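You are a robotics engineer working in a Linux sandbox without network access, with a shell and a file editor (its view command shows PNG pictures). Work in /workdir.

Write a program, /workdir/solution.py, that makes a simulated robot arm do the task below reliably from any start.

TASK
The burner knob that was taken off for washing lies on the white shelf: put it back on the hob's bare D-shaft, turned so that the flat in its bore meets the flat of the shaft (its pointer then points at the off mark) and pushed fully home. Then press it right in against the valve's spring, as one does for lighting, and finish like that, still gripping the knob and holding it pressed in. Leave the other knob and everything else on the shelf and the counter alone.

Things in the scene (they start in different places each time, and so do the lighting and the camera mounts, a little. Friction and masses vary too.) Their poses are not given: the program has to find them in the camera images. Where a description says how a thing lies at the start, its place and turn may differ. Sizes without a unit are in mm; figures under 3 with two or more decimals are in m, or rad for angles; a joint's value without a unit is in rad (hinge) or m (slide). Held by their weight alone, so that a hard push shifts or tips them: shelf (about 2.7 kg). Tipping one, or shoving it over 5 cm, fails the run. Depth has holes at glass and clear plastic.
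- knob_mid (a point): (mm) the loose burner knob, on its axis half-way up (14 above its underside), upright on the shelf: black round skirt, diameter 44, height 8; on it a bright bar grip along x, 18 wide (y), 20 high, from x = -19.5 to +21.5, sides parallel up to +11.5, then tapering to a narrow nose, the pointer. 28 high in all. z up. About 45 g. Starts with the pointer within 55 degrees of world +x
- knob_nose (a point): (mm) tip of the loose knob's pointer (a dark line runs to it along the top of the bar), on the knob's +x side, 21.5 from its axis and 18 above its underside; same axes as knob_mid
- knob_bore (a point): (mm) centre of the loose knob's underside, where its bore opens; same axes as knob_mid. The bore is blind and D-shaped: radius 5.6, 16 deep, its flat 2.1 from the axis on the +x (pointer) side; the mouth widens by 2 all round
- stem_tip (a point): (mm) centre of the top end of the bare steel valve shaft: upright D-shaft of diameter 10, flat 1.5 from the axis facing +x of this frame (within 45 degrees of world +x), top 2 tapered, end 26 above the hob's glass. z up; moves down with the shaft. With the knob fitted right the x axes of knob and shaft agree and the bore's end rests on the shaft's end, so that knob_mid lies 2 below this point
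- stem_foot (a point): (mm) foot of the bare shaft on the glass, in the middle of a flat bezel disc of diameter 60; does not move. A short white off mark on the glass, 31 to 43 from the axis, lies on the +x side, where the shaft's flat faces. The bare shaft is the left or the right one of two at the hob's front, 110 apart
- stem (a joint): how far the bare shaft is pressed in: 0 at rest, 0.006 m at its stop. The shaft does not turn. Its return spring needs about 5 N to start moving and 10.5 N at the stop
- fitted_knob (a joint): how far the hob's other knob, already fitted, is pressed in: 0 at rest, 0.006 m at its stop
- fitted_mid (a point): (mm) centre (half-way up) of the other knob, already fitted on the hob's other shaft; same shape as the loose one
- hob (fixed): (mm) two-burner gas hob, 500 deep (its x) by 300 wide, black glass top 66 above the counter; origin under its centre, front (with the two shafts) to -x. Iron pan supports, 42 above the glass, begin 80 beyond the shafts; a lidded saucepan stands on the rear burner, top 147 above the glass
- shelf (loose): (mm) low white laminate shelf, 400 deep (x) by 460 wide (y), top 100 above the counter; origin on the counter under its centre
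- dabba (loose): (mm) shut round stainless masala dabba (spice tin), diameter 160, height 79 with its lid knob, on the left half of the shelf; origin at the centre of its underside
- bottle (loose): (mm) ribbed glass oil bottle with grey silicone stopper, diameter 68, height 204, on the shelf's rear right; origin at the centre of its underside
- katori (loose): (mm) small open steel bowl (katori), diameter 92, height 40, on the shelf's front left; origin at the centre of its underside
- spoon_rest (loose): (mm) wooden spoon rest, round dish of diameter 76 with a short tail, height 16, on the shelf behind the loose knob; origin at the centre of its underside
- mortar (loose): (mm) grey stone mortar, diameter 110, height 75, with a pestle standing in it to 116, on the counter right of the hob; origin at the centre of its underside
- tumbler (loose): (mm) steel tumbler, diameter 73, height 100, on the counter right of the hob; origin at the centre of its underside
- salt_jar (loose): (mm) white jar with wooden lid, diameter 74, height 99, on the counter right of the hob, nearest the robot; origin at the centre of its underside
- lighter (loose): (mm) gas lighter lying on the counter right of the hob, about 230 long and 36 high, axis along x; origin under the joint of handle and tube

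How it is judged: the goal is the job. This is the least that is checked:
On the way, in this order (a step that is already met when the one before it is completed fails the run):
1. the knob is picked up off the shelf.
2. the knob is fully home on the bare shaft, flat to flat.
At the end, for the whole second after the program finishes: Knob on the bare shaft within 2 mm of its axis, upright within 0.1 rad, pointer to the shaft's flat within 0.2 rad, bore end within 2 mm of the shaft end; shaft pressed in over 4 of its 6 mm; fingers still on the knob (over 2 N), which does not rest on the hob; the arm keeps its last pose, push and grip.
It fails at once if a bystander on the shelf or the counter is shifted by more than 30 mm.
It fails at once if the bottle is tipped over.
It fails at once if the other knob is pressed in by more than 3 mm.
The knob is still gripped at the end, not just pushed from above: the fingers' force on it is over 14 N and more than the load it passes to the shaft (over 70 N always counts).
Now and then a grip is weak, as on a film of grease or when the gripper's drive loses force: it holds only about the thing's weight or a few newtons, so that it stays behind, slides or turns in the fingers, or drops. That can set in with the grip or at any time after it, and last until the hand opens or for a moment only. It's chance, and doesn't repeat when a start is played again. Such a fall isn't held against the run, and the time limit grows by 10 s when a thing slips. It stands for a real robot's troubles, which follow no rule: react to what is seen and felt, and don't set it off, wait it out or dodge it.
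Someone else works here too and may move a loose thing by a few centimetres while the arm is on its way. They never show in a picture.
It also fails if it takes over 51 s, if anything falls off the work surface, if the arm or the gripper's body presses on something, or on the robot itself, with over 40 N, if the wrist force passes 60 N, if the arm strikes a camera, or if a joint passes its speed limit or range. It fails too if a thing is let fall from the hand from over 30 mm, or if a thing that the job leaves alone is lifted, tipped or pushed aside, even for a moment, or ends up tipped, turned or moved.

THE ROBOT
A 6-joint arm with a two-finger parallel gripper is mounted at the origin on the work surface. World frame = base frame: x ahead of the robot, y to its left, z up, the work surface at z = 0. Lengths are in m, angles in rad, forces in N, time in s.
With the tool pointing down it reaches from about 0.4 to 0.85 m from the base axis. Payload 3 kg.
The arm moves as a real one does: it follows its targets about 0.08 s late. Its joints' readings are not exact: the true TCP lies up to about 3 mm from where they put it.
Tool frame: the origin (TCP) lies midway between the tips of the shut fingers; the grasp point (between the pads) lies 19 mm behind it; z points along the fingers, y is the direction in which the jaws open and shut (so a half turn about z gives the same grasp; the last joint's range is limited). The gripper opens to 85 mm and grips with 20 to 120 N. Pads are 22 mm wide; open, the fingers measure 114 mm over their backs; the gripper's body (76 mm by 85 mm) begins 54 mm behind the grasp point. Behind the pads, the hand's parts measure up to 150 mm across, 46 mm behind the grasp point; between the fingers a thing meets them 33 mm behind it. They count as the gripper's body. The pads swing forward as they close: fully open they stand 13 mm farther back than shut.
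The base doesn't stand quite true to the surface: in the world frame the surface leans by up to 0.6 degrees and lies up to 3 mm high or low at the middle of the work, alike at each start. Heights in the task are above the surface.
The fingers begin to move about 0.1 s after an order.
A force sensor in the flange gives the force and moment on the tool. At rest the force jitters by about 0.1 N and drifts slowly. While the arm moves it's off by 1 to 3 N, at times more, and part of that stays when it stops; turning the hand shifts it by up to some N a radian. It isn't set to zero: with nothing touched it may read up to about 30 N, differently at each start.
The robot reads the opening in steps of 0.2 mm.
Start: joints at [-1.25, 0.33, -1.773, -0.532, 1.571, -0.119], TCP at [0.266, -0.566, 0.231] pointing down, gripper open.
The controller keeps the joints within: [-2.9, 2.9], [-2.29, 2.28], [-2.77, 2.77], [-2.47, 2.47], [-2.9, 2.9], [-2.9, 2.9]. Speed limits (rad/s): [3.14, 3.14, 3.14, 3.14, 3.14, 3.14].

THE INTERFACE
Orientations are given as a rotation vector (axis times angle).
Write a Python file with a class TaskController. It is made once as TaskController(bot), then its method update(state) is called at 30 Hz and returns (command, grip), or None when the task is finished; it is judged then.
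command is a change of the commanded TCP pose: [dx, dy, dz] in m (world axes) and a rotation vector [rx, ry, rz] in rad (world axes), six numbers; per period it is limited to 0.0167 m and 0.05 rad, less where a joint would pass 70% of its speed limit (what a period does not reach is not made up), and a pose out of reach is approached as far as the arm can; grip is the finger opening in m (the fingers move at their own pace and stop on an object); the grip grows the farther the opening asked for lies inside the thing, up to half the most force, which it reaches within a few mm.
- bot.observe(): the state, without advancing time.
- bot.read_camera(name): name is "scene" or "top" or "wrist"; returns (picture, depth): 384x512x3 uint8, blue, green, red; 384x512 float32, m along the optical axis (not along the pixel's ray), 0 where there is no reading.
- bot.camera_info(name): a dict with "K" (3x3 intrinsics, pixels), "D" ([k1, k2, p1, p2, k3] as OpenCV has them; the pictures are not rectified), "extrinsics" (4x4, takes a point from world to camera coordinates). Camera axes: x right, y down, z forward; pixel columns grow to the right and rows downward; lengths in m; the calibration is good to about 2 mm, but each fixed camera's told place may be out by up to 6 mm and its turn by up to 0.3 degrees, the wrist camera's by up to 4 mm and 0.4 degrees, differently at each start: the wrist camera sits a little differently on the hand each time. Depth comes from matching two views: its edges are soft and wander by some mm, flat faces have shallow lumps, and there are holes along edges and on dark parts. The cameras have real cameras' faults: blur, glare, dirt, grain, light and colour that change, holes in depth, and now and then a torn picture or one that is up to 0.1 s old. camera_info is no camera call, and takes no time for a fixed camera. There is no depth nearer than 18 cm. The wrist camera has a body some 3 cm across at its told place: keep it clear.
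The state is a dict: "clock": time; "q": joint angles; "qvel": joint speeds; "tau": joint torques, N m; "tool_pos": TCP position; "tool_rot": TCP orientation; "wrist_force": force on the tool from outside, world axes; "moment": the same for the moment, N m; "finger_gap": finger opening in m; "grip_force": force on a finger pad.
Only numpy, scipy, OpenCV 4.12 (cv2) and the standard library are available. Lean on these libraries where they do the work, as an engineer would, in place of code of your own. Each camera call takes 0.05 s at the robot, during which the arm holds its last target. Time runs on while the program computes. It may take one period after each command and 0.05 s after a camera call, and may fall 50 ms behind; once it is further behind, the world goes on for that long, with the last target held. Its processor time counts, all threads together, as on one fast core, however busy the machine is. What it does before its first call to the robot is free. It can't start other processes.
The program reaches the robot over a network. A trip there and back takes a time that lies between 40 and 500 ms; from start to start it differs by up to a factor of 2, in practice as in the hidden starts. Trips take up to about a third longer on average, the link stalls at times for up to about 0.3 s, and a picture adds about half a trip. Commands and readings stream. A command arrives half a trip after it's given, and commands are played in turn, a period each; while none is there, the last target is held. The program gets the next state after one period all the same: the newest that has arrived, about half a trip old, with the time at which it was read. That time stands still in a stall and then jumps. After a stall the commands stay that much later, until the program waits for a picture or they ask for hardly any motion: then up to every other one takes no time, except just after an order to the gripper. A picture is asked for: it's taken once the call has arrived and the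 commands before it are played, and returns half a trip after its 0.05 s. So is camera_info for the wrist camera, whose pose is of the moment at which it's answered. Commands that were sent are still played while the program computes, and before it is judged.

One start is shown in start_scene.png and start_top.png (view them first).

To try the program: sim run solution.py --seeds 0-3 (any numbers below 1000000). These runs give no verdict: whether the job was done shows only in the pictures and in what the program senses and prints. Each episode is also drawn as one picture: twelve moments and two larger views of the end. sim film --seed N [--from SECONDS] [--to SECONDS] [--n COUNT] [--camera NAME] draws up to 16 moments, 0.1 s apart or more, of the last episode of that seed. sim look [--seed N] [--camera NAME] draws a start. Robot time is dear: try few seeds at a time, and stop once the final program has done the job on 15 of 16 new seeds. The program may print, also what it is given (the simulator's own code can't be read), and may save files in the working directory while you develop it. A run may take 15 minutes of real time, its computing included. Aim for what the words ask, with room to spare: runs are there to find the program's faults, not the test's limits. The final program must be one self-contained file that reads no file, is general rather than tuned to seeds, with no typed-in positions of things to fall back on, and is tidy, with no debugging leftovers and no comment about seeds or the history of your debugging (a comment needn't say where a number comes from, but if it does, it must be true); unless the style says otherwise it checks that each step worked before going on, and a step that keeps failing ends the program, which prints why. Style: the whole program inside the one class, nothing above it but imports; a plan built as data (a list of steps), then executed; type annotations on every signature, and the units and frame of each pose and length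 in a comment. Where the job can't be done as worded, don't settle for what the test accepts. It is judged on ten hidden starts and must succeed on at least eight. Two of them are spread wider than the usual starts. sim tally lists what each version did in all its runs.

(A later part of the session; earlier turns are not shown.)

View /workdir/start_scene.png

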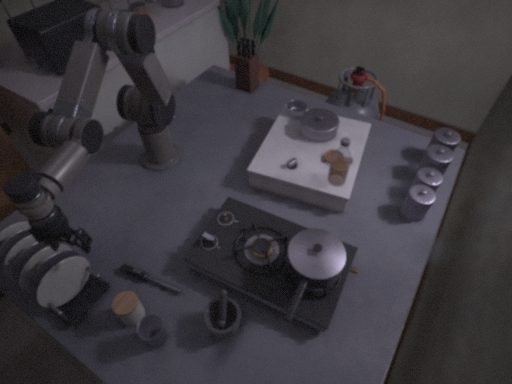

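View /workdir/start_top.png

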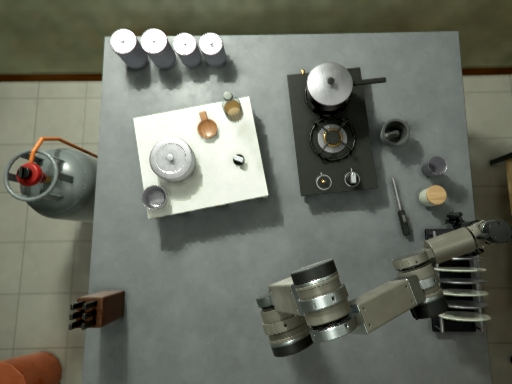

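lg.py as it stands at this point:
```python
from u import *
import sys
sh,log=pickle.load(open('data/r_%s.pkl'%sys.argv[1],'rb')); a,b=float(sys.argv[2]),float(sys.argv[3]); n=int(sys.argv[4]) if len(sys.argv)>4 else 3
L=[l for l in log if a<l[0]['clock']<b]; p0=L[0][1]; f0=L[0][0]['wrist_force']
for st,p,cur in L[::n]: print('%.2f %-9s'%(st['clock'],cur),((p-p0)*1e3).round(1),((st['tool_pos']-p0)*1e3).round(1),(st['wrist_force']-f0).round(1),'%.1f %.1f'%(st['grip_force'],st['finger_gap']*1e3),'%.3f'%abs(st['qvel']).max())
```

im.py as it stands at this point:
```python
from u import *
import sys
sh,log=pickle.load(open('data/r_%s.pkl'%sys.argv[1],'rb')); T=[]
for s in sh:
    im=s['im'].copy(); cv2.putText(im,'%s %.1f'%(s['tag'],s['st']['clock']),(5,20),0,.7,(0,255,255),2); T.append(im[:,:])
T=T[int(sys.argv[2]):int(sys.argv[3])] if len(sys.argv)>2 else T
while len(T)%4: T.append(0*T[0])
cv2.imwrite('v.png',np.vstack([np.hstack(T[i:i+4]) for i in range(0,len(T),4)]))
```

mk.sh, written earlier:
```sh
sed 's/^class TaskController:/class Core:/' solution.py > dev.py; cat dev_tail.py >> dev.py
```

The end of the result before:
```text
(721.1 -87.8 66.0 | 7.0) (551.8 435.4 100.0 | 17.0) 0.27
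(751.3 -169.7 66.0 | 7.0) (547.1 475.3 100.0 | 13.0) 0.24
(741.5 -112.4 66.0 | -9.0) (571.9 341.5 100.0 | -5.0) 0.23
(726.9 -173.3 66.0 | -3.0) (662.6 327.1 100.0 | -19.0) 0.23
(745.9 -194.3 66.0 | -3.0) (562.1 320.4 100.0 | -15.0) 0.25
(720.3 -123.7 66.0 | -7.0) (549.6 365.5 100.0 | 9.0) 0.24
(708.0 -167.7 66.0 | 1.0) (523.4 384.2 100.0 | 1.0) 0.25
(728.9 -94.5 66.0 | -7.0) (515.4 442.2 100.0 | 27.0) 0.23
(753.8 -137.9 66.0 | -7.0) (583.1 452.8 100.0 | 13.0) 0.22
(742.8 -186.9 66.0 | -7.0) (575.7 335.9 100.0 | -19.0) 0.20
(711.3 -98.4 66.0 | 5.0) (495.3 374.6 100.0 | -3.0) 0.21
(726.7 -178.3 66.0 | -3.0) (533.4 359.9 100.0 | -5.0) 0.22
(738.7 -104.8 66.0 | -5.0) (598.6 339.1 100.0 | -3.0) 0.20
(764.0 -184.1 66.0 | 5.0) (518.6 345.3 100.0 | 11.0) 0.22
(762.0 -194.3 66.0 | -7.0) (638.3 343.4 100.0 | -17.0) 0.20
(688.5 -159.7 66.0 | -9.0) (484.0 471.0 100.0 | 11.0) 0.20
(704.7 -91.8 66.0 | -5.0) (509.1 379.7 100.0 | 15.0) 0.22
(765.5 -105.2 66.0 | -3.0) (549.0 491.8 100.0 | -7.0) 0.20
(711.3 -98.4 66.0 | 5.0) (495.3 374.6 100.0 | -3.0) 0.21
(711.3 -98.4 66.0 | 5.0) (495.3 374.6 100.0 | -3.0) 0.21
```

```bash
cd /workdir; sh mk.sh; mkinj(){ cp dev.py $1; cat >> $1 <<E

Dev=TaskController
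class TaskController(Dev):
    n=0; fired=False
    def update(s,st):
        r=super().update(st)
        if r is None: return r
        if not s.fired and ($2): s.fired=True; s.n=7; print('   INJECT drop at',st['clock'],s.pos)
        if s.n>0: s.n-=1; return r[0],0.024
        return r
E
}
mkinj i1.py "s.cur=='carry' and s.pos[1]<s.knob[1,3]-.03"
mkinj i2.py "s.cur=='carry' and s.pos[1]<0.11"
mkinj i3.py "s.cur=='push home'"
cp dev.py i4.py; cat >> i4.py <<'E'

Dev=TaskController
class TaskController(Dev):
    def _approach(s):
        s.bottle=s._apply(s.knob,[.12,0,0])[:2]
        yield from super()._approach()
E
(sim run i1.py --seeds 12; sim run i2.py --seeds 13-14; sim run i3.py --seeds 15; sim run i4.py --seeds 16) 2>&1
```

```text
seed 12: ran (32.12 s, 0.12 s of it while the program computed)
  peaks (forces smoothed over 0.04 s; joint_speed as a share of its limit): {'wrist_N': 29.78, 'joint_speed': 0.29}
  printed:
       INJECT drop at 13.7917 [0.51255081 0.28500498 0.1405    ]
    14.1 s: 'carry': the knob has left the fingers; next 'find knob'.
       align knob in shaft mm [-0.2  1.3 34.3] deg 0.0 slip 0.3 F [-2.2  0.5 -0.9] grip 61
       press knob in shaft mm [0.5 0.1 3.5] deg 0.0 slip 0.3 F [-18.8   3.   23.4] grip 63
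    Done: the knob is home and held pressed in with 24 N.
       tag 31048 survey 0.1 | find shaft 0.4 | find knob 4.3 | approach 6.9 | grasp 9.9 | lift 12.2 | carry 13.3 | find knob 14.1 | approach 16.3 | grasp 19.2 | lift 21.5 | carry 22.5 | align 24.1 | push home 25.4 | press 28.3 | knob yaw 32 lean 0.00 hold [-0.  -0.7 13.2]
seed 12 drawn, picture: /workdir/pics/film_45_12.png
1 run
seed 13: ran (46.48 s, 0.19 s of it while the program computed)
  peaks (forces smoothed over 0.04 s; joint_speed as a share of its limit): {'wrist_N': 31.59, 'joint_speed': 0.46}
  printed:
    13.4 s: 'grasp': no firm grip on the bar; next 'approach'.
    18.6 s: 'grasp': no firm grip on the bar; next 'approach'.
       INJECT drop at 26.7917 [0.50119637 0.10645036 0.1405    ]
    27.1 s: 'carry': the knob has left the fingers; next 'find knob'.
       align knob in shaft mm [ 1.6  1.3 33.5] deg -0.0 slip 0.2 F [-0.3 -3.4 -0.1] grip 60
       press knob in shaft mm [0.2 0.1 3.8] deg 0.0 slip 0.0 F [-17.1  10.1  24.8] grip 63
    Done: the knob is home and held pressed in with 25 N.
       tag 32380 survey 0.1 | find shaft 0.4 | find knob 4.4 | approach 7.9 | grasp 10.7 | approach 13.4 | grasp 16.0 | approach 18.6 | grasp 21.2 | lift 24.0 | carry 25.0 | find knob 27.1 | approach 29.3 | grasp 32.8 | lift 35.1 | carry 36.2 | align 38.1 | push home 39.3 | press 42.4 | knob yaw -79 lean 0.00 hold [-0.4  1.4 13.3]
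seed 14: ran (34.45 s, 0.12 s of it while the program computed)
  peaks (forces smoothed over 0.04 s; joint_speed as a share of its limit): {'wrist_N': 24.89, 'joint_speed': 0.35}
  printed:
       INJECT drop at 15.4 [0.49181196 0.10853688 0.1405    ]
    15.7 s: 'carry': the knob has left the fingers; next 'find knob'.
       align knob in shaft mm [ 0.  -0.1 33.7] deg 0.3 slip 0.2 F [ 0.4 -0.8 -0.7] grip 60
       press knob in shaft mm [ 0.2 -0.5  3.6] deg -0.3 slip 0.2 F [-16.2   2.   20. ] grip 63
    Done: the knob is home and held pressed in with 20 N.
       tag 32379 survey 0.1 | find shaft 0.3 | find knob 3.9 | approach 7.6 | grasp 10.2 | lift 12.5 | carry 13.4 | find knob 15.7 | approach 17.9 | grasp 21.0 | lift 23.3 | carry 24.3 | align 26.5 | push home 27.6 | press 30.6 | knob yaw 49 lean 0.00 hold [-0.1  0.4 13.2]
seed 13 drawn, picture: /workdir/pics/film_47_13.png
seed 14 drawn, picture: /workdir/pics/film_47_14.png
2 run
seed 15: ran (37.52 s, 0.12 s of it while the program computed)
  peaks (forces smoothed over 0.04 s; joint_speed as a share of its limit): {'wrist_N': 32.82, 'joint_speed': 0.36}
  printed:
       align knob in shaft mm [-1.  -0.2 33.8] deg -0.0 slip 0.0 F [-0.5 -0.2 -0.1] grip 61
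       INJECT drop at 16.0833 [ 0.52760091 -0.13839964  0.11525136]
    19.8 s: 'push home': the knob stopped short of home; next 'back out'.
    21.2 s: 'align': the knob has left the fingers; next 'find knob'.
       align knob in shaft mm [ 0.5 -0.1 34.1] deg 0.0 slip 0.3 F [-0.4  0.7 -0.3] grip 59
       press knob in shaft mm [0.6 0.5 4.8] deg 0.3 slip 0.3 F [-4.2 14.  18.5] grip 61
    Done: the knob is home and held pressed in with 19 N.
       tag 2963 survey 0.1 | find shaft 0.3 | find knob 4.2 | approach 6.7 | grasp 9.5 | lift 11.7 | carry 12.5 | align 15.0 | push home 16.1 | back out 19.8 | align 21.2 | find knob 21.2 | approach 23.2 | grasp 25.8 | lift 28.0 | carry 29.8 | align 30.4 | push home 31.5 | press 34.4 | knob yaw -19 lean 0.00 hold [ 0.3 -4.7 13.2]
seed 15 drawn, picture: /workdir/pics/film_48_15.png
1 run
seed 16: ran (22.44 s, 0.11 s of it while the program computed)
  peaks (forces smoothed over 0.04 s; joint_speed as a share of its limit): {'wrist_N': 25.77, 'joint_speed': 0.45}
  printed:
       align knob in shaft mm [ 1.4 -0.5 34.3] deg 0.3 slip 0.0 F [ 0.8 -0.4 -0.3] grip 62
       press knob in shaft mm [ 0.4 -0.7  3.6] deg 0.0 slip 0.0 F [-15.1   5.   20.6] grip 64
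    Done: the knob is home and held pressed in with 21 N.
       tag 4368 survey 0.1 | find shaft 0.3 | find knob 4.0 | approach 6.9 | grasp 9.7 | lift 11.9 | carry 12.8 | align 14.7 | push home 15.8 | press 18.7 | knob yaw 27 lean 0.20 hold [-3.3 -1.3 15.1]
seed 16 drawn, picture: /workdir/pics/film_49_16.png
1 run
```

```bash
cd /workdir; python3 lg.py 32380 12 14 2; python3 lg.py 32380 17.4 18.8 2; python3 lg.py 32380 42 47 3; python3 lg.py 2963 17.5 20.5 3; python3 im.py 32380 3 19
```

View /workdir/v.png

View /workdir/pics/film_47_14.png

```text
12.03 grasp     [0. 0. 0.] [ 0.1 -0.1  2.5] [0. 0. 0.] 0.0 38.0 0.065
12.10 grasp     [0. 0. 0.] [ 0.1 -0.1  1.2] [-0.3 -0.3  0.3] 0.0 38.0 0.054
12.17 grasp     [0. 0. 0.] [ 0.1 -0.2  0.5] [-0.4 -0.1  0.5] 0.0 38.0 0.008
12.23 grasp     [0. 0. 0.] [ 0.1 -0.2  0.5] [-0.3 -0.2  1. ] 0.0 38.0 0.004
12.30 grasp     [0. 0. 0.] [ 0.1 -0.1  0.5] [-0.8 -0.5  0.7] 0.0 38.0 0.002
12.37 grasp     [0. 0. 0.] [ 0.1 -0.2  0.5] [-0.5 -0.3  0.6] 0.0 38.0 0.003
12.43 grasp     [0. 0. 0.] [ 0.1 -0.2  0.5] [-0.7 -0.2  0.9] 0.0 38.0 0.001
12.50 grasp     [0. 0. 0.] [ 0.1 -0.2  0.5] [-0.5 -0.2  0.6] 0.0 35.7 0.002
12.57 grasp     [0. 0. 0.] [ 0.1 -0.2  0.5] [-1.  -0.4  0.1] 0.0 26.0 0.001
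12.63 grasp     [0. 0. 0.] [ 0.2 -0.   0.7] [-1.6 -0.8 11.9] 53.3 16.5 0.031
12.69 grasp     [0. 0. 0.] [0.3 0.  0.7] [-0.7 -0.7  4.8] 61.0 16.4 0.002
13.03 grasp     [0. 0. 0.] [ 0.2 -0.   0.7] [-0.8 -0.3  1. ] 2.7 17.9 0.005
13.10 grasp     [0. 0. 0.] [ 0.2 -0.   0.7] [-0.5 -0.1  0.5] 2.6 17.9 0.004
13.17 grasp     [0. 0. 0.] [ 0.2 -0.   0.7] [-0.7 -0.2  0.8] 2.6 17.9 0.004
13.23 grasp     [0. 0. 0.] [ 0.2 -0.   0.7] [-0.4 -0.4  0.5] 2.6 17.9 0.003
13.30 grasp     [0. 0. 0.] [ 0.2 -0.   0.7] [-0.8 -0.   0.7] 0.0 26.2 0.002
13.37 grasp     [0. 0. 0.] [ 0.2 -0.   0.7] [-1.  -0.1  1.1] 0.0 36.2 0.005
13.43 approach  [0.  0.  1.9] [ 0.2 -0.   0.7] [-0.4 -0.5  0.8] 0.0 38.0 0.001
13.50 approach  [0.  0.  7.1] [ 0.2 -0.   0.7] [-0.7 -0.3  0.8] 0.0 38.0 0.003
13.57 approach  [ 0.   0.  14.8] [ 0.2 -0.   0.7] [-0.6 -0.3  0.7] 0.0 38.0 0.003
13.63 approach  [ 0.   0.  23.9] [-0.1 -0.3  0.5] [-0.6 -0.7 -1.1] 0.0 38.0 0.147
13.70 approach  [ 0.   0.  33.7] [-1.8 -1.8  2.2] [-0.2  0.4  0.4] 0.0 38.0 0.324
13.77 approach  [ 0.   0.  43.3] [-3.1 -2.9  7.9] [ 0.4 -0.2 -0.1] 0.0 38.0 0.397
13.83 approach  [ 0.   0.  51.8] [-3.1 -2.9 16.7] [ 0.2 -1.  -0. ] 0.0 38.0 0.458
13.90 approach  [ 0.   0.  58.3] [-2.9 -2.8 26.5] [-0.1  0.   0.5] 0.0 38.0 0.479
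13.97 approach  [ 0.  0. 62.] [-2.8 -2.6 36.1] [-0.6  0.1  1. ] 0.0 38.0 0.457
17.43 grasp     [0. 0. 0.] [ 0.2 -0.3  0.5] [0. 0. 0.] 0.0 38.0 0.012
17.49 grasp     [0. 0. 0.] [ 0.2 -0.3  0.5] [ 0.2  0.4 -0. ] 0.0 38.0 0.002
17.56 grasp     [0. 0. 0.] [ 0.2 -0.3  0.5] [ 0.1 -0.3  0.2] 0.0 38.0 0.002
17.62 grasp     [0. 0. 0.] [ 0.2 -0.3  0.5] [ 0.1 -0.1  0.1] 0.0 38.0 0.004
17.69 grasp     [0. 0. 0.] [ 0.2 -0.3  0.5] [-0.3  0.2  0.4] 0.0 38.0 0.002
17.75 grasp     [0. 0. 0.] [ 0.2 -0.3  0.5] [0.1 0.3 0.2] 0.0 36.6 0.003
17.82 grasp     [0. 0. 0.] [ 0.2 -0.3  0.5] [-0.1 -0.2  0.3] 0.0 26.0 0.003
17.89 grasp     [0. 0. 0.] [ 0.4 -0.2  0.7] [-0.5 -0.6 10.9] 52.8 16.5 0.029
17.96 grasp     [0. 0. 0.] [ 0.4 -0.2  0.7] [-0.1 -0.2  4.6] 61.2 16.4 0.004
18.28 grasp     [0. 0. 0.] [ 0.4 -0.2  0.7] [ 0.1 -0.  -0.1] 21.5 17.3 0.003
18.34 grasp     [0. 0. 0.] [ 0.4 -0.2  0.7] [0.1 0.2 0.2] 21.4 17.3 0.002
18.42 grasp     [0. 0. 0.] [ 0.4 -0.2  0.7] [ 0.2 -0.1  0. ] 21.3 17.3 0.002
18.48 grasp     [0. 0. 0.] [ 0.4 -0.2  0.7] [ 0.  -0.1 -0.2] 21.3 17.3 0.002
18.55 grasp     [0. 0. 0.] [ 0.4 -0.2  0.7] [0.3 0.1 0.3] 0.0 25.8 0.002
18.61 grasp     [0. 0. 0.] [ 0.4 -0.2  0.7] [0.1 0.2 0.6] 0.0 34.5 0.002
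18.68 approach  [0.  0.  0.5] [ 0.4 -0.2  0.7] [-0.1  0.1  0.1] 0.0 38.0 0.002
18.75 approach  [0.  0.  4.2] [ 0.4 -0.2  0.7] [0.1 0.2 0.2] 0.0 38.0 0.003
42.03 push home [0. 0. 0.] [ 0.2 -1.2  3. ] [0. 0. 0.] 60.2 16.4 0.032
42.13 push home [-0.   0.1 -0.9] [ 0.2 -1.2  2.1] [ 0.4  0.4 -0.3] 60.2 16.4 0.030
42.23 push home [-0.   0.3 -1.8] [ 0.2 -1.2  1.3] [ 0.8 -0.3 -0.2] 60.2 16.4 0.031
42.33 push home [-0.   0.4 -2.7] [ 0.1 -1.2  0.3] [ 0.5 -0.  -0. ] 60.1 16.4 0.032
42.43 press     [-0.   0.4 -3.1] [ 0.2 -1.2 -0.4] [-1.6  0.3  4.3] 60.6 16.4 0.034
42.53 press     [-0.   0.4 -3.3] [ 0.3 -1.2 -1.2] [-2.   0.3  4.4] 60.7 16.4 0.029
42.63 press     [-0.   0.4 -3.6] [ 0.3 -1.2 -2. ] [-2.5 -0.1  5. ] 60.7 16.4 0.017
42.73 press     [-0.   0.4 -3.8] [ 0.3 -1.2 -2.3] [-2.5  0.8  5.5] 60.8 16.4 0.009
42.83 press     [-0.   0.4 -4.1] [ 0.3 -1.2 -2.5] [-3.   0.5  5.9] 60.8 16.4 0.007
42.93 press     [-0.   0.4 -4.3] [ 0.3 -1.2 -2.7] [-3.1  0.4  5.8] 60.8 16.4 0.008
43.03 press     [-0.   0.4 -4.6] [ 0.3 -1.2 -3. ] [-2.9  0.4  6.2] 60.8 16.4 0.009
43.13 press     [-0.   0.4 -4.8] [ 0.3 -1.2 -3.2] [-3.3  0.3  6.6] 60.9 16.4 0.009
43.23 press     [-0.   0.4 -5.1] [ 0.3 -1.2 -3.4] [-3.3  0.6  6.4] 60.9 16.4 0.009
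43.33 press     [-0.   0.4 -5.3] [ 0.3 -1.2 -3.7] [-3.2  0.2  6.8] 60.9 16.4 0.010
43.43 press     [-0.   0.4 -5.6] [ 0.3 -1.2 -3.9] [-3.5  0.3  6.9] 61.0 16.4 0.008
43.53 press     [-0.   0.4 -5.8] [ 0.3 -1.2 -4.2] [-3.7  0.5  7.1] 61.0 16.4 0.007
43.63 press     [-0.   0.4 -6.1] [ 0.3 -1.2 -4.4] [-4.2  0.7  7.2] 61.0 16.4 0.012
43.73 press     [-0.   0.4 -6.3] [ 0.4 -1.2 -4.6] [-4.1  0.8  7.1] 61.0 16.4 0.012
43.83 press     [-0.   0.4 -6.6] [ 0.4 -1.2 -4.9] [-4.   0.7  7.6] 61.0 16.4 0.007
43.93 press     [-0.   0.4 -6.8] [ 0.4 -1.2 -5.1] [-4.1  0.4  7.9] 61.1 16.4 0.009
44.03 press     [-0.   0.4 -7.1] [ 0.4 -1.2 -5.4] [-4.4  0.5  7.8] 61.1 16.4 0.010
44.13 press     [-0.   0.4 -7.3] [ 0.4 -1.2 -5.6] [-4.5  0.5  8.1] 61.1 16.4 0.008
44.23 press     [-0.   0.4 -7.6] [ 0.4 -1.2 -5.8] [-5.   0.2  8.4] 61.2 16.4 0.009
44.33 press     [-0.   0.4 -7.8] [ 0.4 -1.2 -6.1] [-5.1  0.6  8.4] 61.2 16.4 0.008
44.43 press     [-0.   0.4 -8.1] [ 0.4 -1.2 -6.3] [-5.4  0.5 10.8] 61.4 16.4 0.014
44.53 press     [-0.   0.4 -8.3] [ 0.5 -1.2 -6.3] [-8.6  2.  14. ] 61.8 16.4 0.008
44.63 press     [-0.   0.4 -8.3] [ 0.7 -1.2 -6.4] [-11.8   2.7  18.2] 62.4 16.4 0.007
45.03 press     [-0.   0.4 -8.3] [ 0.9 -1.3 -6.5] [-16.2   5.   23.6] 63.1 16.4 0.003
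17.52 push home [0. 0. 0.] [ 1.5 -0.9  3.1] [0. 0. 0.] 0.0 0.0 0.034
17.62 push home [ 0.   0.  -0.9] [ 1.9 -1.1  2.7] [-1.8  0.4  4.6] 2.2 0.0 0.036
17.73 push home [ 0.   0.  -1.8] [ 2.1 -1.2  2. ] [-1.5  0.5  5.5] 2.5 0.0 0.033
17.82 push home [ 0.   0.  -2.7] [ 1.7 -1.   0.7] [-1.5  0.   6.5] 3.1 0.0 0.034
17.93 push home [ 0.   0.  -3.6] [ 1.8 -1.  -0.1] [-1.7  0.3  7.3] 3.4 0.0 0.034
18.02 push home [ 0.   0.  -4.5] [ 1.8 -1.1 -0.9] [-1.6  0.9  8.2] 3.8 0.0 0.032
18.12 push home [ 0.   0.  -5.4] [ 1.9 -1.1 -1.8] [-1.8  0.2  8.9] 4.1 0.0 0.036
18.22 push home [ 0.   0.  -6.3] [ 1.9 -1.1 -2.5] [-1.9  0.3  9.7] 4.5 0.0 0.032
18.32 push home [ 0.   0.  -7.2] [ 2.  -1.1 -3.4] [-3.7  0.8 14.5] 6.8 0.0 0.038
18.42 push home [ 0.   0.  -7.2] [ 2.5 -1.3 -3.5] [-8.1  2.1 23.4] 11.3 0.0 0.039
18.52 push home [ 0.   0.  -7.2] [ 2.8 -1.5 -3.6] [-13.1   4.3  30.2] 14.2 0.0 0.003
18.62 push home [ 0.   0.  -7.2] [ 2.8 -1.5 -3.6] [-13.4   4.3  30.1] 14.1 0.0 0.003
18.72 push home [ 0.   0.  -7.2] [ 2.8 -1.5 -3.6] [-13.7   4.5  30. ] 14.1 0.0 0.002
18.82 push home [ 0.   0.  -7.2] [ 2.8 -1.5 -3.6] [-13.7   4.4  30.2] 14.1 0.0 0.002
18.93 push home [ 0.   0.  -7.2] [ 2.8 -1.5 -3.6] [-13.8   4.6  30.1] 14.1 0.0 0.002
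19.02 push home [ 0.   0.  -7.2] [ 2.8 -1.5 -3.6] [-13.7   4.4  30.1] 14.1 0.0 0.003
19.12 push home [ 0.   0.  -7.2] [ 2.8 -1.5 -3.6] [-13.5   4.7  30.1] 14.1 0.0 0.003
19.22 push home [ 0.   0.  -7.2] [ 2.8 -1.5 -3.6] [-13.6   3.9  30.3] 14.1 0.0 0.003
19.32 push home [ 0.   0.  -7.2] [ 2.8 -1.5 -3.6] [-13.5   4.5  30.2] 14.1 0.0 0.002
19.43 push home [ 0.   0.  -7.2] [ 2.8 -1.5 -3.6] [-13.8   4.4  30.3] 14.1 0.0 0.002
19.52 push home [ 0.   0.  -7.2] [ 2.8 -1.5 -3.6] [-13.6   4.6  29.8] 14.1 0.0 0.004
19.62 push home [ 0.   0.  -7.2] [ 2.8 -1.5 -3.5] [-13.8   4.2  30.1] 14.1 0.0 0.002
19.73 push home [ 0.   0.  -7.2] [ 2.8 -1.5 -3.6] [-13.6   4.4  30.2] 14.1 0.0 0.002
19.82 push home [ 0.   0.  -7.2] [ 2.8 -1.5 -3.5] [-13.7   4.6  30.5] 14.1 0.0 0.001
19.92 back out  [ 0.   0.  -5.7] [ 2.8 -1.5 -3.6] [-13.8   4.2  29.9] 14.1 0.0 0.003
20.02 back out  [ 0.   0.  -4.2] [ 2.8 -1.5 -3.6] [-13.3   4.3  30.2] 14.1 0.0 0.001
20.12 back out  [ 0.   0.  -2.7] [ 2.8 -1.5 -3.6] [-13.7   4.5  30.4] 14.1 0.0 0.003
20.23 back out  [ 0.   0.  -1.2] [ 2.4 -1.3 -3.4] [-4.5  1.  17.2] 8.3 0.0 0.063
20.32 back out  [0.  0.  0.3] [ 1.6 -1.  -3.1] [-0.9  0.4  9.8] 4.7 0.0 0.057
20.43 back out  [0.  0.  1.8] [ 1.2 -0.8 -2.1] [-0.4 -0.5  8.6] 4.3 0.0 0.052
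```

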